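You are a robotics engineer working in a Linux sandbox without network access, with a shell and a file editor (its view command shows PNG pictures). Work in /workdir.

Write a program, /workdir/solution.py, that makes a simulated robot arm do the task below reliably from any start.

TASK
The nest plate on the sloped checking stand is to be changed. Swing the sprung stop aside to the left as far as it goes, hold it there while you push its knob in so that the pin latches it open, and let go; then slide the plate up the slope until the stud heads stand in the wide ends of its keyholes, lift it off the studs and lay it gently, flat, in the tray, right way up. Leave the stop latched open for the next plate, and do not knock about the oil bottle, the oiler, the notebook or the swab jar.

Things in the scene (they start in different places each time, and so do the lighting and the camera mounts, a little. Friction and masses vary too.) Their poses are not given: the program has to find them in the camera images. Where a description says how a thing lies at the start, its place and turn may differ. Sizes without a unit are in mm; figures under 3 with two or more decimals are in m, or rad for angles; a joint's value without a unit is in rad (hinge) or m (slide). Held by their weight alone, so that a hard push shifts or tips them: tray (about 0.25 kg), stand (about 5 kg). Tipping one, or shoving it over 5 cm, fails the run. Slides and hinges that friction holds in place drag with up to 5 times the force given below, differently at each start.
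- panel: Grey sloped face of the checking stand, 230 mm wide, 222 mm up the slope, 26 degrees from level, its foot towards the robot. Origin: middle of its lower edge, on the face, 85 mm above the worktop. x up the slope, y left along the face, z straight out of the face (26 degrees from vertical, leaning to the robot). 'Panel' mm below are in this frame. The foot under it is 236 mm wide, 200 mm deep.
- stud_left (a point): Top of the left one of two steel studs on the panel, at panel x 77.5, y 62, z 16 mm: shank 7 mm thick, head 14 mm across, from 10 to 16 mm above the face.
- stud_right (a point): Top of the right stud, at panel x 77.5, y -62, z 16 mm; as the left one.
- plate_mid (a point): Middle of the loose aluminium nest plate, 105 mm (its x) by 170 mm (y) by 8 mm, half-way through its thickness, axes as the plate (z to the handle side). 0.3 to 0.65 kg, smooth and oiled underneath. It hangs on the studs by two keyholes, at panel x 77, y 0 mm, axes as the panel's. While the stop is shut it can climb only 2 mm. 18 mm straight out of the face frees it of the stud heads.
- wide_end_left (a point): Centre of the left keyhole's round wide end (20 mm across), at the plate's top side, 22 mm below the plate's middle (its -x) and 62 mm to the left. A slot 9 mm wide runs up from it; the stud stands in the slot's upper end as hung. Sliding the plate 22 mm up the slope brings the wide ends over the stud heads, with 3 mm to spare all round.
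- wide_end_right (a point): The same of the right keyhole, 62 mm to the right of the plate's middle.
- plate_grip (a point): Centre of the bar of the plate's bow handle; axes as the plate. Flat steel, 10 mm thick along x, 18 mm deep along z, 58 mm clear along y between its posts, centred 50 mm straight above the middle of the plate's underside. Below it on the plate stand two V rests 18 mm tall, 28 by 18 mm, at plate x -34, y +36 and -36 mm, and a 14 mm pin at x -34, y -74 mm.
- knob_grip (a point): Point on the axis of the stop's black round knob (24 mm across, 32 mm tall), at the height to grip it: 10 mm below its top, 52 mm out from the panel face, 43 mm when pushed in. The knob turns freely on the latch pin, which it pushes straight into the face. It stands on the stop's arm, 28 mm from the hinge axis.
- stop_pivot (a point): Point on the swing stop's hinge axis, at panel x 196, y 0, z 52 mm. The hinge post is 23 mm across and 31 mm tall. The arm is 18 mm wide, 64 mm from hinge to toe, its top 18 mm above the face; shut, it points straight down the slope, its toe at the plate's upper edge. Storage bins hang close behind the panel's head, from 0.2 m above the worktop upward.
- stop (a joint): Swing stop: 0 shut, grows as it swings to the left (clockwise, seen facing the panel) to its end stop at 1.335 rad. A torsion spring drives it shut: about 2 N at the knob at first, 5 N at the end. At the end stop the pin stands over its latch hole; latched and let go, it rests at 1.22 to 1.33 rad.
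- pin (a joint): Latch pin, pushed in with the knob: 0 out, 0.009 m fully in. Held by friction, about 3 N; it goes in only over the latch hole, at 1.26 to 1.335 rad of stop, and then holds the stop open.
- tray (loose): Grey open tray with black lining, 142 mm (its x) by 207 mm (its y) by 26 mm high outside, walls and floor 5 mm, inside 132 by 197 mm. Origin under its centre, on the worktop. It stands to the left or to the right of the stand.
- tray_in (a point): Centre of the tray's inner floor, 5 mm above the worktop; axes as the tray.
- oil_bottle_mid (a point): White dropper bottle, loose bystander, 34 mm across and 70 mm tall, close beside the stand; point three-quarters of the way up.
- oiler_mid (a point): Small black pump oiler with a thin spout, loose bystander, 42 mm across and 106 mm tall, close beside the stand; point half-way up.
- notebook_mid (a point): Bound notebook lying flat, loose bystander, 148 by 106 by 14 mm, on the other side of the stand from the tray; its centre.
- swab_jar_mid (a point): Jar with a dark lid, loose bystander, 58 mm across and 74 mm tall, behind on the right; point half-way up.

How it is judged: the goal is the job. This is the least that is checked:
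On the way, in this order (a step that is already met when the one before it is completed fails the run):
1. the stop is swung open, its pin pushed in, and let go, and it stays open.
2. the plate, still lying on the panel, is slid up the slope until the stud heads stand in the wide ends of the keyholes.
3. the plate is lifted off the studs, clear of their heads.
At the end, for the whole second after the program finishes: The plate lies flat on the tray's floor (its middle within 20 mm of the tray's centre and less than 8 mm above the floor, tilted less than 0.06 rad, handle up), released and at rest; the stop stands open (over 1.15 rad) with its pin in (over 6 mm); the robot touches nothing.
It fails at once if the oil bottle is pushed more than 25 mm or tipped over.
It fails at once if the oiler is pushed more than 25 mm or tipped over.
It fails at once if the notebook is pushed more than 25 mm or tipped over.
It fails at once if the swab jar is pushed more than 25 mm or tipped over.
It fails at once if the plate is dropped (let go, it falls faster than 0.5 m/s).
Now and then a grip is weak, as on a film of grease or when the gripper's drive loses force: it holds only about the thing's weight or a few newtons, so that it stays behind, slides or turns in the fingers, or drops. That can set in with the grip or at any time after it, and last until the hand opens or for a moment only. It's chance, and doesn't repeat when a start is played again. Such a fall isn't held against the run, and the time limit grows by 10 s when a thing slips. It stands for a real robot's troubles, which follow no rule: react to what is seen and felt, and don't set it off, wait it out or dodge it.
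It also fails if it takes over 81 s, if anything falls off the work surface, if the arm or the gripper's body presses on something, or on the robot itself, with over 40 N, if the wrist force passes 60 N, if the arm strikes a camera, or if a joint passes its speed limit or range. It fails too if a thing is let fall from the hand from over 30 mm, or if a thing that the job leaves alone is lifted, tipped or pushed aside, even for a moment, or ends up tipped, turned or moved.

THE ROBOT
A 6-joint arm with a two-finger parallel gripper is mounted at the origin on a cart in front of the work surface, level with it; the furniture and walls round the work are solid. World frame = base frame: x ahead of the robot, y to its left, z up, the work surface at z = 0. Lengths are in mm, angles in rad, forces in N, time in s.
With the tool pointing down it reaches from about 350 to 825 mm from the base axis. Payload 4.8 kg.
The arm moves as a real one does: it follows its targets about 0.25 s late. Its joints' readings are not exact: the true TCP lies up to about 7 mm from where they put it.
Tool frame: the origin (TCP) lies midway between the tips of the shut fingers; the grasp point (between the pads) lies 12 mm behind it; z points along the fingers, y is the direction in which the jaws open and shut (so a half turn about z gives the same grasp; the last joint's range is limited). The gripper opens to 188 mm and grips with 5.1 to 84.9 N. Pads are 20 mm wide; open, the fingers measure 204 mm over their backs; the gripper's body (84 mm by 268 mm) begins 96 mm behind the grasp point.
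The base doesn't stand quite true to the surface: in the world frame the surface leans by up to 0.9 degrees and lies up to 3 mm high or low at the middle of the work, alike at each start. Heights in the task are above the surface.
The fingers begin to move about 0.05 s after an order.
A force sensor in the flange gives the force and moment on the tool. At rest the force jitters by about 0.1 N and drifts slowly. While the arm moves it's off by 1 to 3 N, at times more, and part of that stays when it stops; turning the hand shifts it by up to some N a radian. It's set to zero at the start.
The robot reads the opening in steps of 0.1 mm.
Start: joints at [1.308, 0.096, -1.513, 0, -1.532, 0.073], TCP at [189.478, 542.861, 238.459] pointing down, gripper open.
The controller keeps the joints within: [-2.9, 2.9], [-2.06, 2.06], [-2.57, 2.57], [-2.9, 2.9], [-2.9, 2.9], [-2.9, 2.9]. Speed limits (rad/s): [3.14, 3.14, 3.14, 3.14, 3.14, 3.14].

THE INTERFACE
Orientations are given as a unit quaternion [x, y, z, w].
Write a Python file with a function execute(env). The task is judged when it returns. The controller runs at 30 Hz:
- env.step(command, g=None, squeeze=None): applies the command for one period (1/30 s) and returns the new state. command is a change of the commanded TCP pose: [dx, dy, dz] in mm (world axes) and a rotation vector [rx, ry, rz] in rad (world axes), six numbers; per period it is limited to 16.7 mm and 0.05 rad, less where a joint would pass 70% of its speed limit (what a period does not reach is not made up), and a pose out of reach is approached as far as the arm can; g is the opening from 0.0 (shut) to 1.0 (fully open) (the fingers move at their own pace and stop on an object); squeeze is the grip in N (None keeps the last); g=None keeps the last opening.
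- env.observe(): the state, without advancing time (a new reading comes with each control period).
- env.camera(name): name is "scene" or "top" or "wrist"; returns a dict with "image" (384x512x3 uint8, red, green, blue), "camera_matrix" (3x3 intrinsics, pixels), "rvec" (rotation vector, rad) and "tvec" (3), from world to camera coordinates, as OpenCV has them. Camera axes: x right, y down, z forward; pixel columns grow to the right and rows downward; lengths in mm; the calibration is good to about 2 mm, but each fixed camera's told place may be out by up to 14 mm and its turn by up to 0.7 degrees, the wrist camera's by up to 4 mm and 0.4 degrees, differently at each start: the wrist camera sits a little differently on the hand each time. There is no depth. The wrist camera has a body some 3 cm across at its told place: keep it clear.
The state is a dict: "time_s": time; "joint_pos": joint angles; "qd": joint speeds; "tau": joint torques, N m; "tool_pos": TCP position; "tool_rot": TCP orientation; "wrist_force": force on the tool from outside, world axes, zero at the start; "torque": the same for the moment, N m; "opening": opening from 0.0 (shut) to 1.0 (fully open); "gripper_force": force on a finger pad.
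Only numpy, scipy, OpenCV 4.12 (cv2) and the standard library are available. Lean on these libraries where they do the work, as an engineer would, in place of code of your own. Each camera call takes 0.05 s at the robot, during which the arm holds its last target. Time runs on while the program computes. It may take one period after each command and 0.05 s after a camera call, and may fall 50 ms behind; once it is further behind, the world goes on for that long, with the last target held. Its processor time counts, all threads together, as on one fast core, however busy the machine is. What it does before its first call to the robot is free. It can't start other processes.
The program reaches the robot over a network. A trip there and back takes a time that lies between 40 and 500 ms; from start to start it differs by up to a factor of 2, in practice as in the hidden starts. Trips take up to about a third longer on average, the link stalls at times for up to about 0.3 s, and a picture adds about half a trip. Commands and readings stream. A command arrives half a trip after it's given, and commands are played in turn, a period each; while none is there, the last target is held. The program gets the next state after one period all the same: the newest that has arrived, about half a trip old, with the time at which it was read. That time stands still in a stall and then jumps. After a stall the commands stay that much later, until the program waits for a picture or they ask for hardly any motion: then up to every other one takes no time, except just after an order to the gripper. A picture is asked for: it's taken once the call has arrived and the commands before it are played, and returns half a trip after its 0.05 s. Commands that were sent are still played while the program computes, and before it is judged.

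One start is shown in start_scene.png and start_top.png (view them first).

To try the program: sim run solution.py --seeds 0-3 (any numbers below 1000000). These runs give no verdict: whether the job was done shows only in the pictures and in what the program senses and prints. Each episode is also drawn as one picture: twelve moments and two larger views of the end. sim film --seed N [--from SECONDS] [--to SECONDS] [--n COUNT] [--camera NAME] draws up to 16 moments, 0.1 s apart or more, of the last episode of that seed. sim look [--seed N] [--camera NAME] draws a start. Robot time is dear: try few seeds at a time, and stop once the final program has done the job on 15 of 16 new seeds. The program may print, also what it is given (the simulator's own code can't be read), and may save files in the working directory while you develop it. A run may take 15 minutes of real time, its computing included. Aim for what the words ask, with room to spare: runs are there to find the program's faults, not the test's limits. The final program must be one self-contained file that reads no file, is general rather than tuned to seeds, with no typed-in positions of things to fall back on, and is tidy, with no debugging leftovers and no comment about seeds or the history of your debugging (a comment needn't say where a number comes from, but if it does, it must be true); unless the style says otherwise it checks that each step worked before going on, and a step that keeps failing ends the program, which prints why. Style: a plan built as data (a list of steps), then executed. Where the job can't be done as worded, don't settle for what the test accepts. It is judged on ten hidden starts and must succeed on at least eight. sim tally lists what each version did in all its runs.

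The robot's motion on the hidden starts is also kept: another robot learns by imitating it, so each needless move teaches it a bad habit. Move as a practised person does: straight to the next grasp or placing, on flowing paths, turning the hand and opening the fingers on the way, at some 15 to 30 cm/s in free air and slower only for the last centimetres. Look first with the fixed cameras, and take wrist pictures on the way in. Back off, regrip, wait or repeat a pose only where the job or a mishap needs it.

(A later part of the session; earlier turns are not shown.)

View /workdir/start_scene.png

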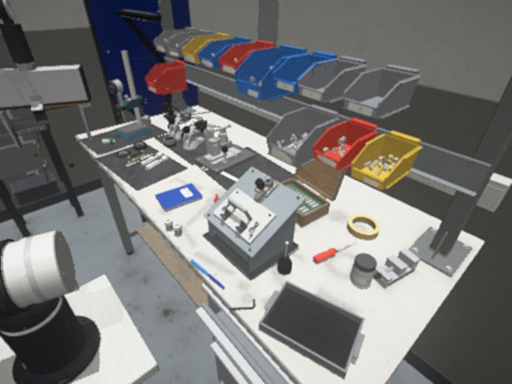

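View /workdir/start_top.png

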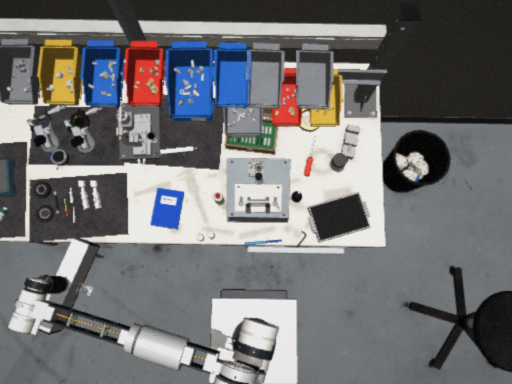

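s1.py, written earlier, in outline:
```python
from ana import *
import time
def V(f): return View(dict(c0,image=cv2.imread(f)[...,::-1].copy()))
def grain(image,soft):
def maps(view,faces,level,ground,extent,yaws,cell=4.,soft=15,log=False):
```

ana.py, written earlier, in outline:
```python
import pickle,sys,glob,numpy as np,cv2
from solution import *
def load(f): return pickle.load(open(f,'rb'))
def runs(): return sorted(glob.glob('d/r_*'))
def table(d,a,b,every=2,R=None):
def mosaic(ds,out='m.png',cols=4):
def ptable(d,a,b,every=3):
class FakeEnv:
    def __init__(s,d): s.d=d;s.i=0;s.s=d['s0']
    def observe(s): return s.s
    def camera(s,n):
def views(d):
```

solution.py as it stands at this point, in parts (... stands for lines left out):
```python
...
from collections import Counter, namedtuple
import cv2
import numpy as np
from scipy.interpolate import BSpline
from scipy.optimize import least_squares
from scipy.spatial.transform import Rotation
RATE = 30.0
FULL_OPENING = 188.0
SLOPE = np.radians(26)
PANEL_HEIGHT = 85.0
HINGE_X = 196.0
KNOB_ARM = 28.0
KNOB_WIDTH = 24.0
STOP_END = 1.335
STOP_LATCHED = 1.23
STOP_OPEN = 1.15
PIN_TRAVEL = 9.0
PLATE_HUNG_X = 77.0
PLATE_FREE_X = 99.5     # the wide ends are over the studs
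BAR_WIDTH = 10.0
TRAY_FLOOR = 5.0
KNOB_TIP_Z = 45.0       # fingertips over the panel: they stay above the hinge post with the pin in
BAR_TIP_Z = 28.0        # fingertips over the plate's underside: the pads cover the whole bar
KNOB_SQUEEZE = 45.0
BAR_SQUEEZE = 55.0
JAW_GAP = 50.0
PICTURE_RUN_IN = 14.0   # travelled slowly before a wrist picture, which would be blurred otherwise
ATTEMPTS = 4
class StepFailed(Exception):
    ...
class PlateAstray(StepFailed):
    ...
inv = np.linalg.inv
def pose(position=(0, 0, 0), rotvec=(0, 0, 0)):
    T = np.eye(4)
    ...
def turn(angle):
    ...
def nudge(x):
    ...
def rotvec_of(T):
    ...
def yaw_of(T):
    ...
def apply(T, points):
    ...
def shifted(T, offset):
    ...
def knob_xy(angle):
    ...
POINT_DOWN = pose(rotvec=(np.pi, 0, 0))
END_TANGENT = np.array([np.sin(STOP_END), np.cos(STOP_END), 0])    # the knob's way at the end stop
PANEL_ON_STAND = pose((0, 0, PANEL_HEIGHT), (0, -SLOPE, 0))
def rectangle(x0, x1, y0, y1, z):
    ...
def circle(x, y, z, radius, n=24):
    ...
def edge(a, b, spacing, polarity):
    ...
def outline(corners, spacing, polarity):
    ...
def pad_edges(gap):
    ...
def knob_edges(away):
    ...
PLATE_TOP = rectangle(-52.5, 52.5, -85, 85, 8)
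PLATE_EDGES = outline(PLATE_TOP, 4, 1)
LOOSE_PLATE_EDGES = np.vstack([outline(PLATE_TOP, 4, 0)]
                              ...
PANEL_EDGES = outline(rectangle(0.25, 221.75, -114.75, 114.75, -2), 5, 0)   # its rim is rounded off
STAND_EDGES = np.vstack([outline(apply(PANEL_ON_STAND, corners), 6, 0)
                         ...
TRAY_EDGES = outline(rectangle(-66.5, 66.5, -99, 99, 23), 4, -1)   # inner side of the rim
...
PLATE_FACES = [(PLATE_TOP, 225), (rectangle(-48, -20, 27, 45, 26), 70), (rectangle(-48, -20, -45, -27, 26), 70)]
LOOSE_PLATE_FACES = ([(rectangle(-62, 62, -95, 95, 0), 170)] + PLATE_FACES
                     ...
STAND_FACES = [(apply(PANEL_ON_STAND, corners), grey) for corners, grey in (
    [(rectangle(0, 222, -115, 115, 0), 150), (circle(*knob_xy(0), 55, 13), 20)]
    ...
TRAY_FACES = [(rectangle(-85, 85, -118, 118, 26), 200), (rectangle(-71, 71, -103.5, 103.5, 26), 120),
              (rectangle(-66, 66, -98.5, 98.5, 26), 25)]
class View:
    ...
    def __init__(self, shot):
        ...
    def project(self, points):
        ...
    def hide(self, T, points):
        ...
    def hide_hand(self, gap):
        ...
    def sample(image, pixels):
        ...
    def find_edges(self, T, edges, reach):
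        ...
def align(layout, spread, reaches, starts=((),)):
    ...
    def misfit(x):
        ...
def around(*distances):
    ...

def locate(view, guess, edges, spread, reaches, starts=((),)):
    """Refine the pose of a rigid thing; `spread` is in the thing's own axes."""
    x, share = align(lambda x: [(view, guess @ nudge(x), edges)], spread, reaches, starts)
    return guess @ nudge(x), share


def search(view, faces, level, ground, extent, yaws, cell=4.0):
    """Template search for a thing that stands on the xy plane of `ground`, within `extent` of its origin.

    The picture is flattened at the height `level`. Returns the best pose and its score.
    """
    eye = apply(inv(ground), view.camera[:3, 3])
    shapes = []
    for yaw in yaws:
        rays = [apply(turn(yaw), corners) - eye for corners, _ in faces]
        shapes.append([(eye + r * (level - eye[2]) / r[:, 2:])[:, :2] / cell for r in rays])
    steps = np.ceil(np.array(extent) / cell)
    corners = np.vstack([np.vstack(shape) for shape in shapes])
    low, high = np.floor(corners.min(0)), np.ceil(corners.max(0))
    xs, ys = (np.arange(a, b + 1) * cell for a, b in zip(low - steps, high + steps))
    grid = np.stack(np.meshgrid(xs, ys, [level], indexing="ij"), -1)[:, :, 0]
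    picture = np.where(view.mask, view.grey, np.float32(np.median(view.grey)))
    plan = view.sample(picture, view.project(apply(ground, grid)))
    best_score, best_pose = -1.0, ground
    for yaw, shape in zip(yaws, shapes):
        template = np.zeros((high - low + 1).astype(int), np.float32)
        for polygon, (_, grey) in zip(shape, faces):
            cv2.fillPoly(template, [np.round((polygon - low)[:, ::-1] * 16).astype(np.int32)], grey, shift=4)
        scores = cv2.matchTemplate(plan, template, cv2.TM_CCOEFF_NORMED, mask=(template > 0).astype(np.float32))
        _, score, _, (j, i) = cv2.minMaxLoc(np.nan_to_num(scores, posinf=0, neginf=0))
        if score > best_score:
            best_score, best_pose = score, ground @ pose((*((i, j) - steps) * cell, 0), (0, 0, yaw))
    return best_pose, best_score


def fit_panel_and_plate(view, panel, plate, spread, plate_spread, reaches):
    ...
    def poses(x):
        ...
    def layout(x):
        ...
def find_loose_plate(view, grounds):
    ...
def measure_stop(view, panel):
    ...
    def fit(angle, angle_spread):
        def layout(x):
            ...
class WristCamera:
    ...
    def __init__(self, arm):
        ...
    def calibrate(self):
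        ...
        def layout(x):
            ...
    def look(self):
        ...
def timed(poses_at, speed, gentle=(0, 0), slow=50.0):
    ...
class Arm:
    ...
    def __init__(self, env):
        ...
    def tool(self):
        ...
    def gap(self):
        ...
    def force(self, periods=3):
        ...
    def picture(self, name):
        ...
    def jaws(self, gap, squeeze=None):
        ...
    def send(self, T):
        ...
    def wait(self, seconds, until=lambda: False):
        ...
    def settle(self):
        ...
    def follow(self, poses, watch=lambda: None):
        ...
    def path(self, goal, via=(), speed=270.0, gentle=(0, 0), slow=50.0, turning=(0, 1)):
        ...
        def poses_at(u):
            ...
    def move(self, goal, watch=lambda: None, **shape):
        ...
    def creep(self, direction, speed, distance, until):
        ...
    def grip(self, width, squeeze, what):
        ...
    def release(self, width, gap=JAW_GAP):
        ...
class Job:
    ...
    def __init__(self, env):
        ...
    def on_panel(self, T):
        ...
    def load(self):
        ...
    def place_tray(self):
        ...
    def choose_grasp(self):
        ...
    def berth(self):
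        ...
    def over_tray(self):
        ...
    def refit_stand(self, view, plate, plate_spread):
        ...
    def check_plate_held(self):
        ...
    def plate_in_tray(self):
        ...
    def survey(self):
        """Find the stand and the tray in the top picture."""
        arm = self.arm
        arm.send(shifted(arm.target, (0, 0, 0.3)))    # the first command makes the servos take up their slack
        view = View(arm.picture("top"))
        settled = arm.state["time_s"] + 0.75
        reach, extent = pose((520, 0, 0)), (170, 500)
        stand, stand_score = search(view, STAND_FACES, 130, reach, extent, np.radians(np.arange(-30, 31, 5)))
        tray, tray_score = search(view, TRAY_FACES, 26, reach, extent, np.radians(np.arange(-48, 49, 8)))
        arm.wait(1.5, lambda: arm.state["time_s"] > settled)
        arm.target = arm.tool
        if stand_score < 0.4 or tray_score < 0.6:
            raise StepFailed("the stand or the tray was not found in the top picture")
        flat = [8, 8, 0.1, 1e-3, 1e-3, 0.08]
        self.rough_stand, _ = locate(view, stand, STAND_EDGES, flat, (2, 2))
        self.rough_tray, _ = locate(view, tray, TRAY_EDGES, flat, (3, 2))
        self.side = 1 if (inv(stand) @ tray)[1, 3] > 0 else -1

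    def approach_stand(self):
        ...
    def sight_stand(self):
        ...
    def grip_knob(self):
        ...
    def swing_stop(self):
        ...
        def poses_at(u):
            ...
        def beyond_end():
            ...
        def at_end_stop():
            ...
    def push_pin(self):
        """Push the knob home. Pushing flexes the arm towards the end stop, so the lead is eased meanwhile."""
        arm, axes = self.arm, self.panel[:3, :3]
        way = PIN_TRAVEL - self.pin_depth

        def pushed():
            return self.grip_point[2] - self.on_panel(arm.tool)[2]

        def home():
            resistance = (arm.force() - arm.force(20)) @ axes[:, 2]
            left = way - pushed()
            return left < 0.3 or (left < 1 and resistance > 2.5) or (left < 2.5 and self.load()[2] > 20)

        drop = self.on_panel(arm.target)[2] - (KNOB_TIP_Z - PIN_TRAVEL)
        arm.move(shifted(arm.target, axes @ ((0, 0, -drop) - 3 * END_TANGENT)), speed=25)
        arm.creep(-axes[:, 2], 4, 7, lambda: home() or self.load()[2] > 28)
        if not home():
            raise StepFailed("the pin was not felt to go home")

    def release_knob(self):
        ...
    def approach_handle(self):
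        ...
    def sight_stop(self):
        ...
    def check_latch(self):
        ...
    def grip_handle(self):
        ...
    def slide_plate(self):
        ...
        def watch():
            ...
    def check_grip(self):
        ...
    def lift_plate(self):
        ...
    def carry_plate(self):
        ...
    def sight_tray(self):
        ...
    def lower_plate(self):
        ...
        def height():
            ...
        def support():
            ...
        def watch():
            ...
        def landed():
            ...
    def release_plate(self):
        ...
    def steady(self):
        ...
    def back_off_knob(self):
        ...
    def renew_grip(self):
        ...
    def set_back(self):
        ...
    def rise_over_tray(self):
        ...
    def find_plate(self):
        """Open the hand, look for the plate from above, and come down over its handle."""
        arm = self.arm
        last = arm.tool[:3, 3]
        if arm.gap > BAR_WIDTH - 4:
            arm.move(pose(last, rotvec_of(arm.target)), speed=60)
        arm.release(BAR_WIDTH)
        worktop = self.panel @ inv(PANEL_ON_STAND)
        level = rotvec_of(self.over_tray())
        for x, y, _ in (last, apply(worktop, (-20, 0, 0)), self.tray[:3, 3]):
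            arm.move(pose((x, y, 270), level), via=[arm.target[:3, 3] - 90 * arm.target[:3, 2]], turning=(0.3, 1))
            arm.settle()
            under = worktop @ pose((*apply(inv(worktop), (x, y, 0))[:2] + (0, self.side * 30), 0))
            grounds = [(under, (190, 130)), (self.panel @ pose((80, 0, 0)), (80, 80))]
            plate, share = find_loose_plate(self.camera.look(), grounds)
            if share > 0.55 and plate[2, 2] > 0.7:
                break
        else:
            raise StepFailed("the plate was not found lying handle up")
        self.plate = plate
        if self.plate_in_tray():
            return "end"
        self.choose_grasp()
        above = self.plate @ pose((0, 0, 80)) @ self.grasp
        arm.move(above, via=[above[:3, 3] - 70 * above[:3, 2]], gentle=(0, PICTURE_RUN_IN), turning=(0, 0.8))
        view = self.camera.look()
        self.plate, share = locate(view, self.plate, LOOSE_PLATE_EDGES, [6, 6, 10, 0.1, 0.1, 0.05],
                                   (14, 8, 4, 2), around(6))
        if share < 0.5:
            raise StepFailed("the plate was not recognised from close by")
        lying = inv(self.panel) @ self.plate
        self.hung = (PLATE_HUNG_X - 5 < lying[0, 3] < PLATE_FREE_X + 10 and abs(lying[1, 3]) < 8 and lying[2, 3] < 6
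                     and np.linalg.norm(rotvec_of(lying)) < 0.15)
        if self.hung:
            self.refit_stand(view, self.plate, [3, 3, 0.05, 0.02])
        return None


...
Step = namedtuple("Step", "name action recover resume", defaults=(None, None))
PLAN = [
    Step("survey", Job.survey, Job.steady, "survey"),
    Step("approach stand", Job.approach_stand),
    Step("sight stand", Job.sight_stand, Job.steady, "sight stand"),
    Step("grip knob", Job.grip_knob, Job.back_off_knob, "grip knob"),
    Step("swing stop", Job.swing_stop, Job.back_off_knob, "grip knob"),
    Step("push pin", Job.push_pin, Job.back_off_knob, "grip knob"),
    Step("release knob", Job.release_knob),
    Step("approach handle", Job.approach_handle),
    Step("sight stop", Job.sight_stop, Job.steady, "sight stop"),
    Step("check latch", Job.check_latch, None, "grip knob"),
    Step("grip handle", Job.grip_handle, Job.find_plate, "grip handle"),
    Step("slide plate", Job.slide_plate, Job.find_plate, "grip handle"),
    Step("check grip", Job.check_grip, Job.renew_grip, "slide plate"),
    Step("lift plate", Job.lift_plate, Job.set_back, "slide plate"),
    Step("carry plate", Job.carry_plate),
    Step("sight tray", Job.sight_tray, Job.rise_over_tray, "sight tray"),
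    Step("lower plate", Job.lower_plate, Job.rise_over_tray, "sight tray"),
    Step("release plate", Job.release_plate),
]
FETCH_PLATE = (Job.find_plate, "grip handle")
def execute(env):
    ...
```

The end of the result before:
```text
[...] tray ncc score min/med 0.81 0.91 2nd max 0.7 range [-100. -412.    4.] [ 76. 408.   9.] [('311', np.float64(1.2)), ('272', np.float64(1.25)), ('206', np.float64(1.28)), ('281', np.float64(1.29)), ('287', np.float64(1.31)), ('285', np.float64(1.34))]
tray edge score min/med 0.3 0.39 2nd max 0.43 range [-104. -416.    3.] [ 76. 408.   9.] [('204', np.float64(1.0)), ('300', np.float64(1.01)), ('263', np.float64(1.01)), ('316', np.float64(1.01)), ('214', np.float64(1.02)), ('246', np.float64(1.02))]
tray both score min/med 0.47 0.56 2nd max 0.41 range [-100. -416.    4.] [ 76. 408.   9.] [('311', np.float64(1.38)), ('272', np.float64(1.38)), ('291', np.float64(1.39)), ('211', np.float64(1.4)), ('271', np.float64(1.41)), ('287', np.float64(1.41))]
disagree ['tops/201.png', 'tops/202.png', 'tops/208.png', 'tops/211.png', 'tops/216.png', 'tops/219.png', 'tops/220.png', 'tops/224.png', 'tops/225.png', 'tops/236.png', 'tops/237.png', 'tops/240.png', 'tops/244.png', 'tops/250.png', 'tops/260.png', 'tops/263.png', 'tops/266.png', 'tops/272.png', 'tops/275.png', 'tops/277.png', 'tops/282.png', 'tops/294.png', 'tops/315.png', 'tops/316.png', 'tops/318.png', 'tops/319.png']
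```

```bash
cd /workdir && cp solution.py sol_prev.py && python3 - <<'E'
exec(open('ed.py').read())
rep('''def search(view, faces''','''def grain(image):
    """The direction of the edges at each pixel, as a doubled angle, regardless of which side is brighter."""
    gx, gy = (np.atleast_3d(cv2.Sobel(image, -1, *order, scale=0.25)) for order in ((1, 0), (0, 1)))
    xx, yy, xy = ((a * b).mean(2) for a, b in ((gx, gx), (gy, gy), (gx, gy)))
    return np.dstack([xx - yy, 2 * xy]) / (xx + yy + 15 ** 2)[..., None]


def search(view, faces''')
rep('''    The picture is flattened at the height `level`. Returns the best pose and its score.
''','''    The picture is flattened at the height `level`. Edges count twice as much as shades, which a
    shadow can reverse. Returns the best pose and its score.
''')
rep("np.floor(corners.min(0)), np.ceil(corners.max(0))","np.floor(corners.min(0)) - 2, np.ceil(corners.max(0)) + 2")
cut("    picture = np.where(view.mask","    best_score, best_pose","""    pixels = view.project(apply(ground, grid))
    plan = view.sample(view.rgb, pixels)
    seen = view.sample(view.mask, pixels) > 0
    plan_shades = np.where(seen, plan.mean(2), np.median(view.grey))
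    plan_grain = grain(plan) * seen[..., None]
""")
cut("        scores = cv2.matchTemplate","        if score > best_score","""        shades = cv2.matchTemplate(plan_shades, template, cv2.TM_CCOEFF_NORMED, mask=np.float32(template > 0))
        lines = grain(cv2.GaussianBlur(template, (3, 3), 0))
        edges = cv2.matchTemplate(plan_grain, lines, cv2.TM_CCORR) / np.linalg.norm(lines, axis=2).sum()
        _, score, _, (j, i) = cv2.minMaxLoc((np.nan_to_num(shades, posinf=0, neginf=0) + 2 * edges) / 3)
""")
rep("stand_score < 0.4 or tray_score < 0.6","stand_score < 0.28 or tray_score < 0.38")
save()
E
cat > s2.py <<'E'
from s1 import *
import sol_prev as old, solution as new
reach,ext=pose((520,0,0)),(170,500);R=[];ims=[]
for f in F:
    v=V(f);t=time.process_time()
    st,a=new.search(v,STAND_FACES,130,reach,ext,np.radians(np.arange(-30,31,5)));tr,b=new.search(v,TRAY_FACES,26,reach,ext,np.radians(np.arange(-48,49,8)));t=time.process_time()-t
    flat=[8,8,.1,1e-3,1e-3,.08];s2,qa=locate(v,st,STAND_EDGES,flat,(2,2));t2,qb=locate(v,tr,TRAY_EDGES,flat,(3,2))
    R.append([a,b,qa,qb,t,*s2[:2,3],np.degrees(yaw_of(s2)),*t2[:2,3],np.degrees(yaw_of(t2)),np.linalg.norm((s2-st)[:3,3])])
    ims.append(draw(v,[(s2,STAND_EDGES[::2]),(t2,TRAY_EDGES[::2])],2)[240:540,180:860])
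R=np.array(R);print(R.min(0));print(R.max(0));o=np.argsort(R[:,2])[:5].tolist()+np.argsort(R[:,0])[:4].tolist()+np.argsort(R[:,3])[:3].tolist();print([F[i] for i in o])
cv2.imwrite('m.png',np.vstack([np.hstack([ims[i] for i in o[k:k+3]]) for k in range(0,12,3)]))
import io,contextlib
for f in sorted(glob.glob('old/r_*'))+runs():
    try:
        j,top,W=views(load(f))
    except Exception as e: print(f,'skip',e);continue
    st,_=new.search(top,STAND_FACES,130,reach,ext,np.radians(np.arange(-30,31,5)));st,_=locate(top,st,STAND_EDGES,[8,8,.1,1e-3,1e-3,.08],(2,2))
    out=[]
    for m in (old,new):
        s,q=m.search(W[0],STAND_FACES,130,st,(45,45),[0],2.5)
        P,pl=fit_panel_and_plate(W[0],s@PANEL_ON_STAND,pose((77,0,0)),[15,15,15,.015,.015,.04],[.3,.5,.05,.003],(14,10,6,3,2))
        out+=[round(q,2),(P@inv(PANEL_ON_STAND)-s)[:3,3].round(1),apply(P,(168,0,50)).round(1)]
    print(f[-10:],len(W),*out)
E
python3 s2.py
```

View /workdir/m.png

```text
[   0.38    0.47    0.81    0.51    0.3   405.37  -57.03  -15.14  420.44 -417.42  -19.4     0.08]
[  0.64   0.64   1.     1.     0.46 518.61 155.64  17.28 597.78 411.51  24.56   6.1 ]
['tops/257.png', 'tops/311.png', 'tops/291.png', 'tops/307.png', 'tops/216.png', 'tops/111.png', 'tops/311.png', 'tops/205.png', 'tops/296.png', 'tops/257.png', 'tops/271.png', 'tops/301.png']
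104103.pkl 7 0.61 [-0.1  0.9  2.2] [568.4  29.4 204.5] 0.42 [-0.1  0.9  2.2] [568.4  29.4 204.5]
111271.pkl 10 0.59 [0.9 1.8 1.2] [580.3  24.2 204.2] 0.42 [ 1.4 -0.7  1.2] [580.3  24.2 204.2]
399615.pkl 6 0.6 [-0.2  0.9  2.5] [568.6  29.1 204.5] 0.42 [-2.7  0.6  2.5] [568.6  29.1 204.5]
409111.pkl 5 0.66 [-2.8  0.1  1.8] [590.  120.7 203.9] 0.45 [-2.8  0.1  1.8] [590.  120.7 203.9]
667948.pkl 5 0.6 [-3.2 -0.2  1.1] [609.8  20.6 202.9] 0.43 [-0.8 -0.8  1.1] [609.8  20.6 202.9]
668003.pkl 5 0.66 [-2.7  0.2  1.8] [590.  120.6 204. ] 0.44 [-0.2  0.5  1.8] [590.  120.6 204. ]
671101.pkl 6 0.65 [-0.1  0.6  2.1] [560.2 -46.8 203.9] 0.44 [-0.1  0.6  2.1] [560.2 -46.8 203.9]
715571.pkl 22 0.63 [-3.5 -0.2  2.4] [560.2  43.9 204.6] 0.45 [-0.7 -2.2  2.4] [560.2  43.9 204.6]
868262.pkl 6 0.64 [-0.6 -2.2  2.4] [560.1  43.9 204.6] 0.46 [-0.6 -2.2  2.4] [560.1  43.9 204.6]
871108.pkl 6 0.66 [-2.5  1.1  1.9] [560.  -46.7 203.8] 0.45 [-0.1  0.6  1.9] [559.9 -46.7 203.8]
873714.pkl 6 0.6 [-3.1 -0.4  1.1] [609.9  20.7 203. ] 0.43 [-0.7 -1.   1.1] [609.9  20.7 203. ]
986163.pkl 9 0.62 [-0.9 -0.9  1.5] [575.8  38.7 204. ] 0.45 [-0.9 -0.9  1.5] [575.8  38.7 204. ]
039020.pkl 7 0.65 [-0.7  0.7  1.6] [581.3  25.9 204.3] 0.43 [ 2.1 -1.5  1.6] [581.3  25.9 204.3]
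098910.pkl 7 0.68 [-3.4  1.2  2.4] [568.5  43.7 203.9] 0.48 [-1.3 -1.6  2.4] [568.6  43.7 203.9]
158100.pkl 10 0.65 [-3.9 -0.1  1.6] [575.4 -31.2 202.6] 0.45 [-3.9 -0.1  1.6] [575.4 -31.2 202.6]
236267.pkl 5 0.67 [-1.  -0.2  1.6] [599.6 -30.4 203.1] 0.45 [-1.  -0.2  1.6] [599.6 -30.4 203.1]
238181.pkl 5 0.6 [-4.  -0.5  1.9] [601.5  18.  204. ] 0.37 [ 1.  -0.4  1.9] [601.5  18.  204. ]
242489.pkl 7 0.44 [-4.5  0.7  1.7] [581.3 -11.8 204.1] 0.38 [0.5 1.1 1.7] [581.3 -11.8 204.1]
250777.pkl 6 0.69 [-0.1 -0.7  1.4] [558.8  -4.1 203.6] 0.48 [-0.3  1.8  1.4] [558.8  -4.1 203.5]
263704.pkl 5 0.61 [-0.8 -1.2  1.8] [577.7  20.2 204. ] 0.43 [-0.8 -1.2  1.8] [577.7  20.2 204. ]
264923.pkl 5 0.67 [-2.9  1.   2.4] [568.9 -34.2 204.5] 0.5 [-2.8 -1.5  2.4] [568.9 -34.1 204.4]
268880.pkl 5 0.62 [-3.9  0.7  2. ] [572.3  33.  204.7] 0.45 [-1.6  0.5  1.6] [572.1  32.9 204.2]
277959.pkl 5 0.63 [-4.   1.8  1.6] [603.8  15.2 204.4] 0.45 [ 1.  -0.6  1.7] [603.8  15.2 204.5]
412800.pkl 5 0.56 [-2.3 -1.9  2.6] [571.6 -12.7 204. ] 0.44 [-2.5  0.6  2.6] [571.6 -12.7 204. ]
413993.pkl 5 0.58 [-2.1 -1.9  1.2] [564.8  26.6 203. ] 0.42 [ 0.3 -2.4  1.2] [564.8  26.6 203. ]
415089.pkl 5 0.57 [-1.5  0.5  1.1] [603.9  15.2 203.8] 0.37 [1.  0.6 1.1] [603.9  15.2 203.8]
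417584.pkl 5 0.65 [-2.4 -0.1  1.6] [558.9  -3.1 203.8] 0.46 [-2.4 -0.1  1.6] [558.9  -3.1 203.8]
```

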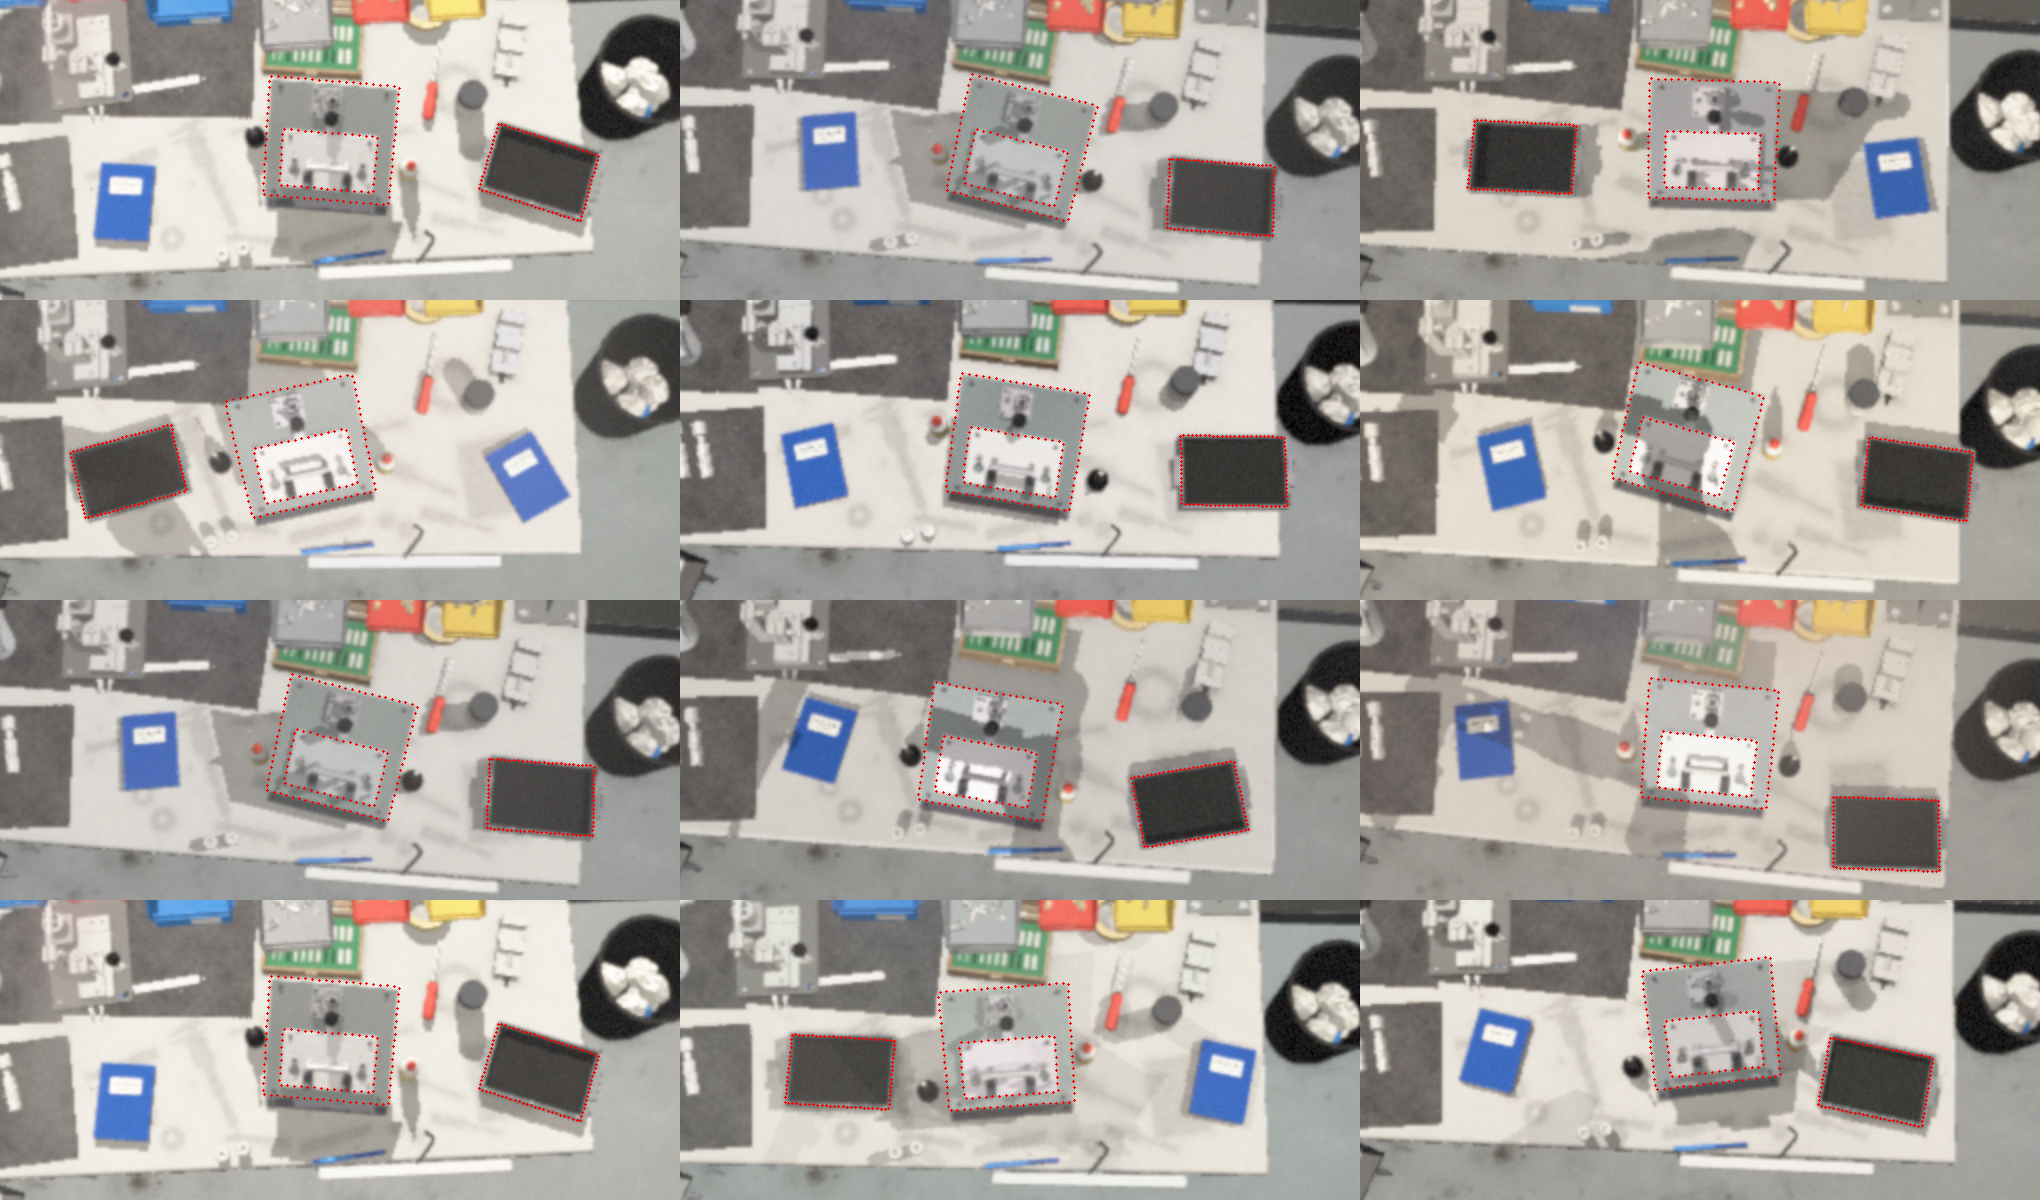

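```bash
cd /workdir && cat > s3.py <<'E'
from ana import *
import sol_prev as old, solution as new
reach,ext=pose((520,0,0)),(170,500)
for f in sorted(glob.glob('old/r_*'))+runs():
    j,top,W=views(load(f))
    st,_=new.search(top,STAND_FACES,130,reach,ext,np.radians(np.arange(-30,31,5)));s,q=new.search(W[0],STAND_FACES,130,st,(45,45),[0],2.5)
    P,pl=fit_panel_and_plate(W[0],s@PANEL_ON_STAND,pose((77,0,0)),[15,15,15,.015,.015,.04],[.3,.5,.05,.003],(14,10,6,3,2));wt=P@inv(PANEL_ON_STAND)
    for k,v in enumerate(W):
        if abs(v.tool[2,3]-270)<8 and v.tool[2,2]<-.99 or k==len(W)-1:
            u=wt@pose((*apply(inv(wt),v.tool[:3,3])[:2],0));o=[]
            for m in (old,new):
                p,q=m.find_loose_plate(v,[(u,(190,130)),(P@pose((80,0,0)),(80,80))]);o+=[round(q,2),p[:3,3].round(),round(yaw_of(p),2)]
            print(f[-10:],k,round(v.tool[2,3]),*o)
E
python3 s3.py
```

```bash
cd /workdir && mv d/r_* old/ 2>/dev/null; cp old/r_1799215417584.pkl d/; cat solution.py wrap.py > dev.py; cat >> dev.py <<'E'
_align=align
def align(*a,**k):
    x,q=_align(*a,**k);print('share',len(x),round(q,2),end='; ');return x,q
E
sim run dev.py --seeds 111,311,205,257
```

```text
104103.pkl 6 186 0.47 [ 713. -126.   33.] 1.63 0.56 [ 545. -284.   11.] -1.59
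111271.pkl 9 93 0.98 [503. 377.   8.] -0.21 0.98 [503. 377.   8.] -0.21
399615.pkl 5 113 0.2 [ 634. -430.   31.] -1.1 0.96 [ 530. -351.    4.] -0.12
409111.pkl 4 116 0.98 [ 550. -392.    3.] 0.3 0.98 [ 550. -392.    3.] 0.3
667948.pkl 4 96 0.98 [503. 370.   7.] -0.32 0.98 [503. 370.   7.] -0.32
668003.pkl 4 96 0.97 [ 550. -392.    3.] 0.3 0.97 [ 550. -392.    3.] 0.3
671101.pkl 5 95 0.98 [552. 293.   6.] -0.26 0.98 [552. 293.   6.] -0.26
715571.pkl 8 271 0.93 [516.  32. 127.] 0.19 0.93 [516.  32. 127.] 0.19
715571.pkl 9 271 0.93 [516.  33. 127.] 0.19 0.93 [516.  33. 127.] 0.19
715571.pkl 16 271 0.4 [347.  70.  19.] 0.2 0.89 [515.  35. 127.] 0.21
715571.pkl 17 271 0.93 [515.  36. 127.] 0.21 0.93 [515.  36. 127.] 0.21
715571.pkl 21 156 0.98 [520.  41. 131.] 0.21 0.98 [520.  41. 131.] 0.21
868262.pkl 5 96 0.97 [475. 361.   8.] -0.16 0.97 [475. 361.   8.] -0.16
871108.pkl 5 95 0.97 [552. 293.   6.] -0.26 0.97 [552. 293.   6.] -0.26
873714.pkl 5 97 0.98 [502. 366.   8.] -0.32 0.98 [502. 366.   8.] -0.32
986163.pkl 4 271 0.89 [518.  52. 119.] -0.21 0.89 [518.  52. 119.] -0.21
986163.pkl 8 92 0.98 [ 506. -400.    4.] 0.35 0.98 [ 506. -400.    4.] 0.35
039020.pkl 3 270 0.98 [512. 330.  20.] -0.13 0.98 [512. 330.  20.] -0.13
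039020.pkl 6 95 0.97 [523. 374.   7.] -0.13 0.97 [523. 374.   7.] -0.13
098910.pkl 4 271 0.21 [518. 110. 145.] 0.96 0.49 [627. -12.  59.] -1.64
098910.pkl 5 271 0.17 [453. -69.  29.] -1.93 0.28 [416. -13. 127.] -2.59
098910.pkl 6 271 0.4 [ 411. -368.   45.] -3.02 0.53 [ 416. -411.   26.] 3.12
158100.pkl 3 272 0.91 [467. 165.   7.] -0.76 0.91 [467. 165.   7.] -0.76
158100.pkl 9 198 0.2 [360. 395. -10.] 0.0 0.54 [543. 434.  41.] 1.32
236267.pkl 4 93 0.97 [ 508. -347.    4.] 0.35 0.97 [ 508. -347.    4.] 0.35
238181.pkl 4 93 0.97 [ 529. -411.    4.] 0.17 0.97 [ 529. -411.    4.] 0.17
242489.pkl 6 93 0.14 [ 411. -420.  -25.] -2.35 0.96 [ 537. -411.    4.] 0.35
250777.pkl 5 92 0.96 [ 550. -406.    5.] 0.24 0.96 [ 550. -406.    5.] 0.24
263704.pkl 4 96 0.97 [463. 381.   8.] 0.15 0.97 [463. 381.   8.] 0.15
264923.pkl 4 93 0.21 [ 636. -340.   27.] -2.79 0.92 [ 513. -384.    3.] 0.33
268880.pkl 4 93 0.25 [ 645. -432.   16.] -1.12 0.96 [ 542. -342.    5.] -0.21
277959.pkl 4 95 0.98 [545. 336.   8.] 0.01 0.98 [545. 336.   8.] 0.01
412800.pkl 4 113 0.99 [475. 345.   8.] 0.23 0.99 [475. 345.   8.] 0.23
413993.pkl 4 108 0.98 [ 554. -405.    3.] 0.13 0.98 [ 554. -405.    3.] 0.13
415089.pkl 4 111 0.99 [550. 334.   7.] 0.0 0.99 [550. 334.   7.] 0.0
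417584.pkl 4 109 0.97 [ 550. -407.    3.] 0.24 0.97 [ 550. -407.    3.] 0.24
```

```text
seed 111: ran (24.56 s, 0.33 s of it while the program computed)
  peaks (forces smoothed over 0.04 s; joint_speed as a share of its limit): {'wrist_N': 14.45, 'joint_speed': 0.42}
  printed:
    share 6 0.96; share 6 0.98; share 6 0.96; share 10 0.94; share 3 0.92; share 10 0.96; share 3 0.98; share 3 0.98; stop: 1.23 rad open, pin 7.2 mm in
    share 10 0.92; share 6 0.92; share 6 0.91; share 6 1.0; plate: 1.3 mm from the tray's centre, 1.0 mm over its floor, tilted 0.012 rad
    Done: the stop is latched open and the plate lies in the tray.
    d/r_1799216270046.pkl
seed 311: ran (25.88 s, 0.38 s of it while the program computed)
  peaks (forces smoothed over 0.04 s; joint_speed as a share of its limit): {'wrist_N': 16.88, 'joint_speed': 0.41}
  printed:
    share 6 0.93; share 6 0.98; share 6 0.97; share 10 0.9; share 3 0.94; share 10 0.99; share 3 1.0; share 3 1.0; stop: 1.23 rad open, pin 9.2 mm in
    share 10 0.97; share 6 0.77; share 6 0.95; share 6 1.0; plate: 0.9 mm from the tray's centre, 0.4 mm over its floor, tilted 0.002 rad
    Done: the stop is latched open and the plate lies in the tray.
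    d/r_1799216266759.pkl
seed 205: ran (24.54 s, 0.36 s of it while the program computed)
  peaks (forces smoothed over 0.04 s; joint_speed as a share of its limit): {'wrist_N': 18.58, 'joint_speed': 0.42}
  printed:
    share 6 0.96; share 6 0.99; share 6 0.98; share 10 0.98; share 3 1.0; share 10 0.97; share 3 0.98; share 3 1.0; stop: 1.23 rad open, pin 9.4 mm in
    share 10 0.95; share 6 0.9; share 6 0.9; share 6 1.0; plate: 0.8 mm from the tray's centre, 1.2 mm over its floor, tilted 0.006 rad
    Done: the stop is latched open and the plate lies in the tray.
    d/r_1799216270132.pkl
seed 257: ran (25.32 s, 0.33 s of it while the program computed)
  peaks (forces smoothed over 0.04 s; joint_speed as a share of its limit): {'wrist_N': 15.34, 'joint_speed': 0.41}
  printed:
    share 6 0.84; share 6 0.62; share 6 0.91; share 10 0.89; share 3 0.92; share 10 0.94; share 3 1.0; share 3 0.96; stop: 1.22 rad open, pin 9.7 mm in
    share 10 0.9; share 6 0.92; share 6 0.9; share 6 1.0; plate: 0.9 mm from the tray's centre, 1.1 mm over its floor, tilted 0.008 rad
    Done: the stop is latched open and the plate lies in the tray.
    d/r_1799216273373.pkl
seed 111 drawn, picture: /workdir/pics/film_52_111.png
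seed 205 drawn, picture: /workdir/pics/film_52_205.png
seed 257 drawn, picture: /workdir/pics/film_52_257.png
seed 311 drawn, picture: /workdir/pics/film_52_311.png
4 run
```

```bash
cd /workdir && cat > s4.py <<'E'
from ana import *
reach,ext=pose((520,0,0)),(170,500);O=[]
for f in runs()[1:]:
    d=load(f);j,top,V=views(d);m=dict(d['marks']);print(f)
    if '0046' in f or '0132' in f: ptable(d,m['swing stop'],m['swing stop']+1,1);L=d['log'];a=m['swing stop'];R=Rotation.from_quat(L[a][2]['tool_rot']).as_matrix();cum=np.array([189.478,542.861,238.459])+np.cumsum([c[:3] for c,_,_ in L],0)
    if '0046' in f or '0132' in f:
        for i in range(m['push pin'],m['approach handle']+12,3):
            s=L[i][2];print(i,(cum[i]-cum[a])@R,(s['tool_pos']-L[a][2]['tool_pos'])@R,((s['wrist_force']-L[a][2]['wrist_force'])@R).round(1),round(s['opening']*188,1),round(s['gripper_force']))
    st,_=search(top,STAND_FACES,130,reach,ext,np.radians(np.arange(-30,31,5)));st,_=search(V[0],STAND_FACES,130,st,(45,45),[0],2.5)
    P,pl=fit_panel_and_plate(V[0],st@PANEL_ON_STAND,pose((77,0,0)),[15,15,15,.015,.015,.04],[.3,.5,.05,.003],(14,10,6,3,2));print(measure_stop(V[0],P))
    for k in (1,2):
        P,pl=fit_panel_and_plate(V[k],P,pl if k==1 else pose((99.5,0,0)),[4,4,4,.003,.003,.006],[1,1,.05,.01],(8,5,3,2));v=V[k]
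        try:a,dp=measure_stop(v,P)
        except Exception as e: print(e);a,dp=1.23,9
        print(k,a,dp);e=knob_edges(knob_xy(a)-apply(inv(P),v.camera[:3,3])[:2])
        T=P@pose((*knob_xy(a),-dp));im=cv2.copyMakeBorder(draw(v,[(T,e)],5),400,400,400,400,0);c=(v.project(apply(T,(0,0,40)))*5).astype(int)+400;O.append(cv2.resize(im[max(c[1]-220,0):c[1]+220,max(c[0]-220,0):c[0]+220],(440,440)))
cv2.imwrite('a.png',np.vstack([np.hstack(O[0::2]),np.hstack(O[1::2])]))
E
python3 s4.py
```

View /workdir/a.png

```text
d/r_1799216266759.pkl
(np.float64(-0.01812649539588383), np.float64(-2.1569251427647984))
1 1.2278158192354778 9.24225843222113
the knob was not recognised
2 1.23 9
d/r_1799216270046.pkl
-- swing stop
167 6.58 [0. 0. 0.] [-0.17  1.25 -0.33] [0. 0. 0.] 23.0 45.0
213 [ 26.3  -28.11  -1.07] [ 22.45 -27.32   0.14] [-6.   2.8 -4.3] 23.0 45
216 [ 25.67 -27.96   1.19] [ 22.6  -27.36   0.18] [-7.2  3.3 -5.3] 23.0 45
219 [ 25.04 -27.81   3.47] [ 23.07 -27.54   0.49] [-5.6  3.5 -2. ] 23.0 45
222 [ 24.4  -27.66   5.75] [ 23.23 -27.59   0.57] [-6.3  3.3 -6.2] 23.0 45
225 [ 23.77 -27.51   8.03] [ 23.23 -27.64   1.1 ] [-5.4  3.3 -6.9] 23.0 45
228 [ 23.47 -27.44   9.23] [ 23.39 -27.71   1.82] [-5.9  3.6 -6.6] 23.0 45
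231 [ 23.47 -27.44   9.63] [ 24.13 -27.87   3.07] [-5.8  3.8 -7.5] 23.0 45
234 [ 23.47 -27.44  10.03] [ 25.31 -28.18   3.93] [-4.9  3.  -6.5] 23.0 45
237 [ 23.47 -27.44  10.43] [ 25.98 -28.38   4.89] [-3.8  3.2 -7.2] 23.0 45
240 [ 23.47 -27.44  10.83] [ 25.95 -28.37   5.79] [-4.1  2.6 -7.5] 23.0 45
243 [ 23.47 -27.44  11.23] [ 25.95 -28.36   6.4 ] [-3.6  2.8 -8.2] 23.0 45
246 [ 23.47 -27.44  11.63] [ 25.94 -28.35   6.91] [-3.7  3.  -7.2] 23.0 45
249 [ 23.47 -27.44  12.03] [ 25.93 -28.36   7.36] [-3.8  2.6 -7.3] 23.0 45
252 [ 23.47 -27.44  12.43] [ 25.93 -28.36   7.78] [-3.   2.9 -7.1] 23.0 45
255 [ 23.47 -27.44  12.83] [ 25.94 -28.33   8.01] [-3.2  2.6 -7.1] 23.0 45
258 [ 23.47 -27.44  13.23] [ 25.92 -28.34   8.63] [-3.5  2.5 -7.4] 23.0 45
261 [ 24.06 -27.35  12.32] [ 25.93 -28.34   9.  ] [-3.9  3.1 -7.9] 23.0 45
264 [ 25.44 -27.13   9.84] [ 25.92 -28.35   9.35] [-3.4  2.5 -7.5] 23.0 45
267 [ 26.03 -27.03   8.8 ] [ 25.92 -28.33   9.69] [-2.6  2.6 -7.3] 23.0 45
270 [ 26.03 -27.03   8.8 ] [ 25.92 -28.33   9.73] [-3.2  2.9 -7.3] 23.0 45
273 [ 26.03 -27.03   8.8 ] [ 25.91 -28.33   9.74] [-2.9  2.7 -7.5] 23.0 45
276 [ 26.03 -27.03   8.8 ] [ 25.95 -28.27   9.74] [-3.3  1.8 -7.8] 23.0 45
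279 [ 26.03 -27.03   8.8 ] [ 25.96 -28.1   10.43] [-0.8 -0.2  4. ] 32.8 0
282 [ 25.96 -27.01   5.24] [ 26.62 -28.3   10.09] [ 1.8 -0.8  4.4] 47.0 0
285 [ 25.03 -26.79  -4.22] [ 26.61 -28.3   10.04] [ 2.  -0.9  4.8] 49.7 0
288 [ 21.28 -25.93 -17.66] [ 25.85 -27.85  10.05] [ 1.8 -1.3  5.1] 49.9 0
291 [ 15.17 -24.54 -28.5 ] [ 24.66 -26.72   8.29] [ 2.5 -0.6  6.2] 50.0 0
(np.float64(-0.03244938677772511), np.float64(-2.6872540221118886))
1 1.228718792805098 7.248519472664803
2 1.2283825124316525 8.228373963711293
d/r_1799216270132.pkl
-- swing stop
159 6.62 [0. 0. 0.] [-0.18  1.47 -0.36] [0. 0. 0.] 23.0 45.0
209 [ 26.81 -28.24  -1.06] [ 22.29 -27.22   1.46] [-5.7  1.7 -0.4] 23.0 45
212 [ 26.18 -28.09   1.2 ] [ 22.44 -27.26   1.49] [-6.4  1.7 -1.5] 23.0 45
215 [ 25.55 -27.94   3.47] [ 22.53 -27.29   1.51] [-7.3  1.9 -2.6] 23.0 45
218 [ 24.92 -27.79   5.75] [ 22.64 -27.31   1.63] [-7.6  2.1 -4.2] 23.0 45
221 [ 24.29 -27.64   8.03] [ 22.48 -27.32   2.2 ] [-6.6  1.3 -3.9] 23.0 45
224 [ 23.99 -27.57   9.24] [ 22.38 -27.33   2.74] [-5.4  1.9 -4. ] 23.0 45
227 [ 23.99 -27.57   9.64] [ 22.6  -27.35   3.84] [-7.   2.1 -4.6] 23.0 45
230 [ 23.99 -27.57  10.04] [ 22.68 -27.35   5.17] [-7.2  1.9 -4.4] 23.0 45
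233 [ 23.99 -27.57  10.44] [ 22.62 -27.32   6.64] [-7.   2.4 -4.2] 23.0 45
236 [ 23.99 -27.57  10.84] [ 22.58 -27.31   7.9 ] [-7.   2.3 -4.6] 23.0 45
239 [ 23.99 -27.57  11.24] [ 22.56 -27.29   8.62] [-7.7  2.1 -5. ] 23.0 45
242 [ 23.48 -26.91  10.44] [ 22.6  -27.27   9.06] [-7.6  2.2 -6.2] 23.0 45
245 [ 22.57 -25.74   8.79] [ 22.69 -27.29   9.12] [-8.6  1.7 -8.5] 23.0 45
248 [ 22.57 -25.74   8.79] [ 22.75 -27.28   9.18] [-9.   1.7 -9.9] 23.0 45
251 [ 22.57 -25.74   8.79] [ 22.69 -27.32   9.22] [ -8.7   1.6 -11.4] 23.0 45
254 [ 22.57 -25.74   8.79] [ 22.59 -27.31   9.27] [ -7.5   2.  -13.3] 23.0 45
257 [ 22.57 -25.74   8.79] [ 22.43 -27.28   9.22] [ -6.5   1.5 -11.3] 23.0 45
260 [ 22.57 -25.74   8.79] [ 25.73 -27.19   9.7 ] [ 2.1 -0.8  1.7] 36.2 0
263 [ 22.5  -25.72   5.26] [ 24.68 -27.06  10.27] [ 1.1 -1.8  2.7] 48.3 0
266 [ 21.61 -25.52  -4.15] [ 24.34 -26.48  10.04] [ 2.1 -1.4  2.5] 49.7 0
269 [ 18.05 -24.71 -17.43] [ 24.18 -26.11   9.57] [ 1.6 -2.2  2.7] 49.9 0
272 [ 12.3  -23.42 -28.11] [ 24.03 -25.99   7.71] [ 2.2 -1.4  3.3] 50.0 0
(np.float64(-0.007832073271665034), np.float64(-0.5379022253614139))
1 1.2286316589571167 9.409721379570383
2 1.2286365003419322 10.156812349831252
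d/r_1799216273373.pkl
(np.float64(-0.006762619607632205), np.float64(-3.179485273387945))
1 1.2243302192069132 9.873853288726712
2 1.148480795124826 6.82385630453919
```

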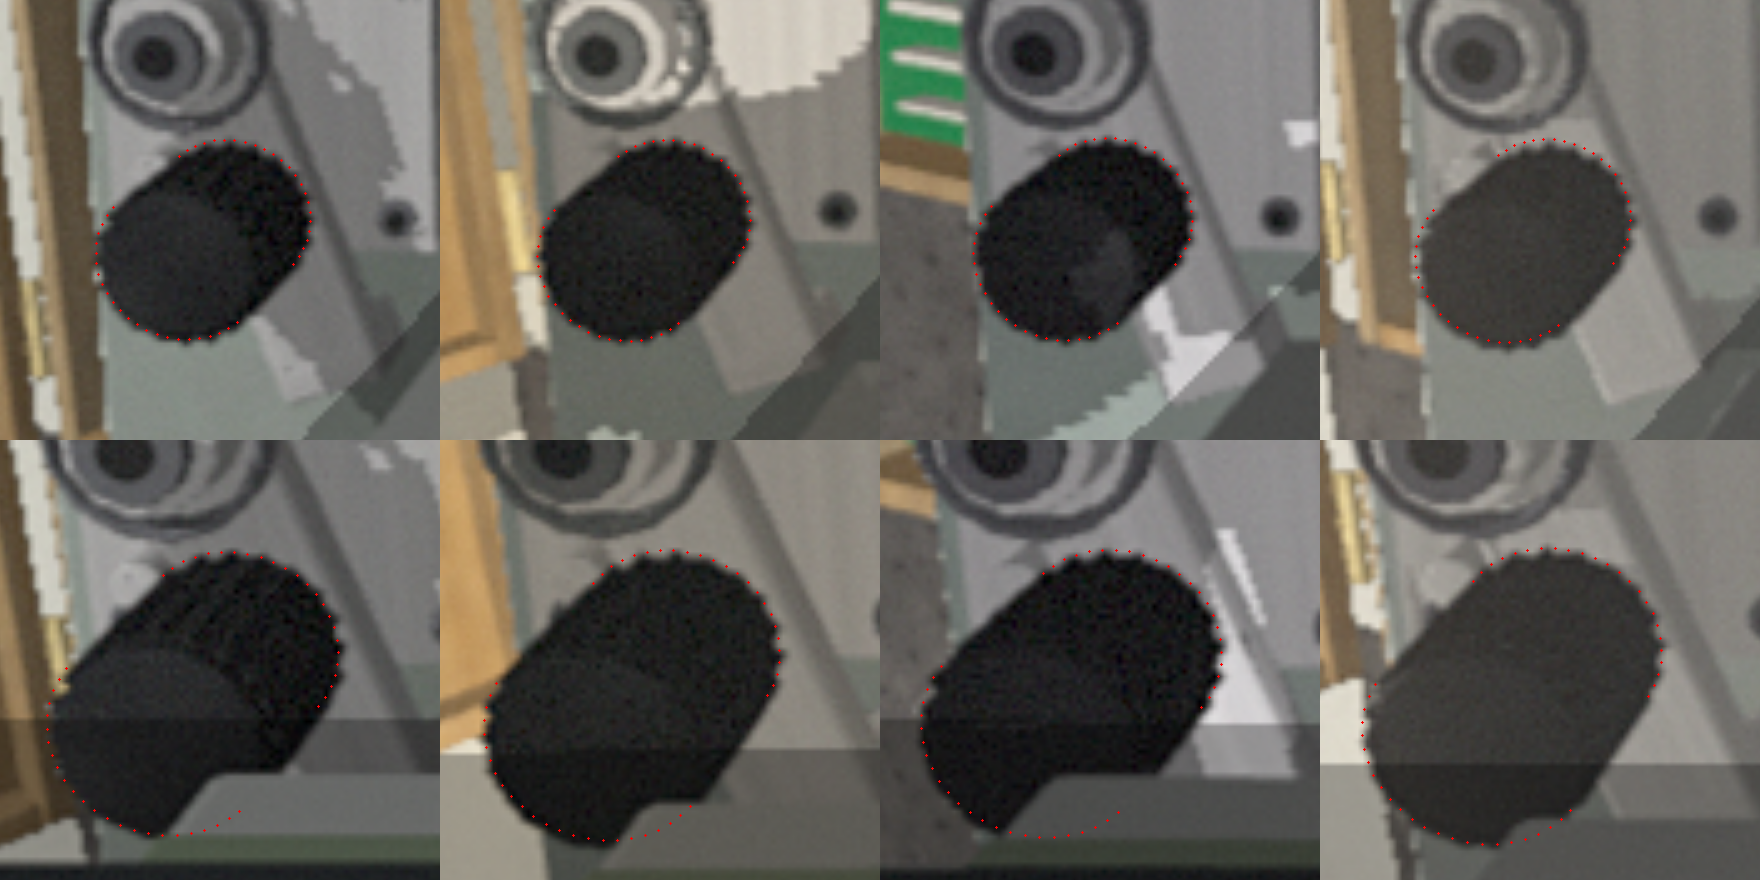

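```bash
cd /workdir && python3 - <<'E'
exec(open('ed.py').read())
rep("return left < 0.3 or","return left < -0.5 or")
rep("arm.creep(-axes[:, 2], 4, 7,","arm.creep(-axes[:, 2], 4, 8,")
rep("share > 0.55 and plate","share > 0.7 and plate")
save()
E
awk 'length>120' solution.py; sim run solution.py --seeds 400-403
```

```text
seed 400: ran (24.33 s, 0.33 s of it while the program computed)
  peaks (forces smoothed over 0.04 s; joint_speed as a share of its limit): {'wrist_N': 19.96, 'joint_speed': 0.39}
  printed:
    stop: 1.23 rad open, pin 9.4 mm in
    plate: 0.9 mm from the tray's centre, -0.1 mm over its floor, tilted 0.009 rad
    Done: the stop is latched open and the plate lies in the tray.
seed 401: ran (23.88 s, 0.24 s of it while the program computed)
  peaks (forces smoothed over 0.04 s; joint_speed as a share of its limit): {'wrist_N': 17.04, 'joint_speed': 0.39}
  printed:
    stop: 1.23 rad open, pin 8.8 mm in
    plate: 0.7 mm from the tray's centre, -0.8 mm over its floor, tilted 0.015 rad
    Done: the stop is latched open and the plate lies in the tray.
seed 402: ran (25.13 s, 0.33 s of it while the program computed)
  peaks (forces smoothed over 0.04 s; joint_speed as a share of its limit): {'wrist_N': 21.99, 'joint_speed': 0.42}
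  printed:
    stop: 1.23 rad open, pin 8.5 mm in
    plate: 1.0 mm from the tray's centre, -0.6 mm over its floor, tilted 0.012 rad
    Done: the stop is latched open and the plate lies in the tray.
seed 403: ran (25.64 s, 0.43 s of it while the program computed)
  peaks (forces smoothed over 0.04 s; joint_speed as a share of its limit): {'wrist_N': 12.67, 'joint_speed': 0.38}
  printed:
    stop: 1.23 rad open, pin 9.1 mm in
    plate: 0.6 mm from the tray's centre, -0.0 mm over its floor, tilted 0.008 rad
    Done: the stop is latched open and the plate lies in the tray.
seed 400 drawn, picture: /workdir/pics/film_56_400.png
seed 401 drawn, picture: /workdir/pics/film_56_401.png
seed 402 drawn, picture: /workdir/pics/film_56_402.png
seed 403 drawn, picture: /workdir/pics/film_56_403.png
4 run
```

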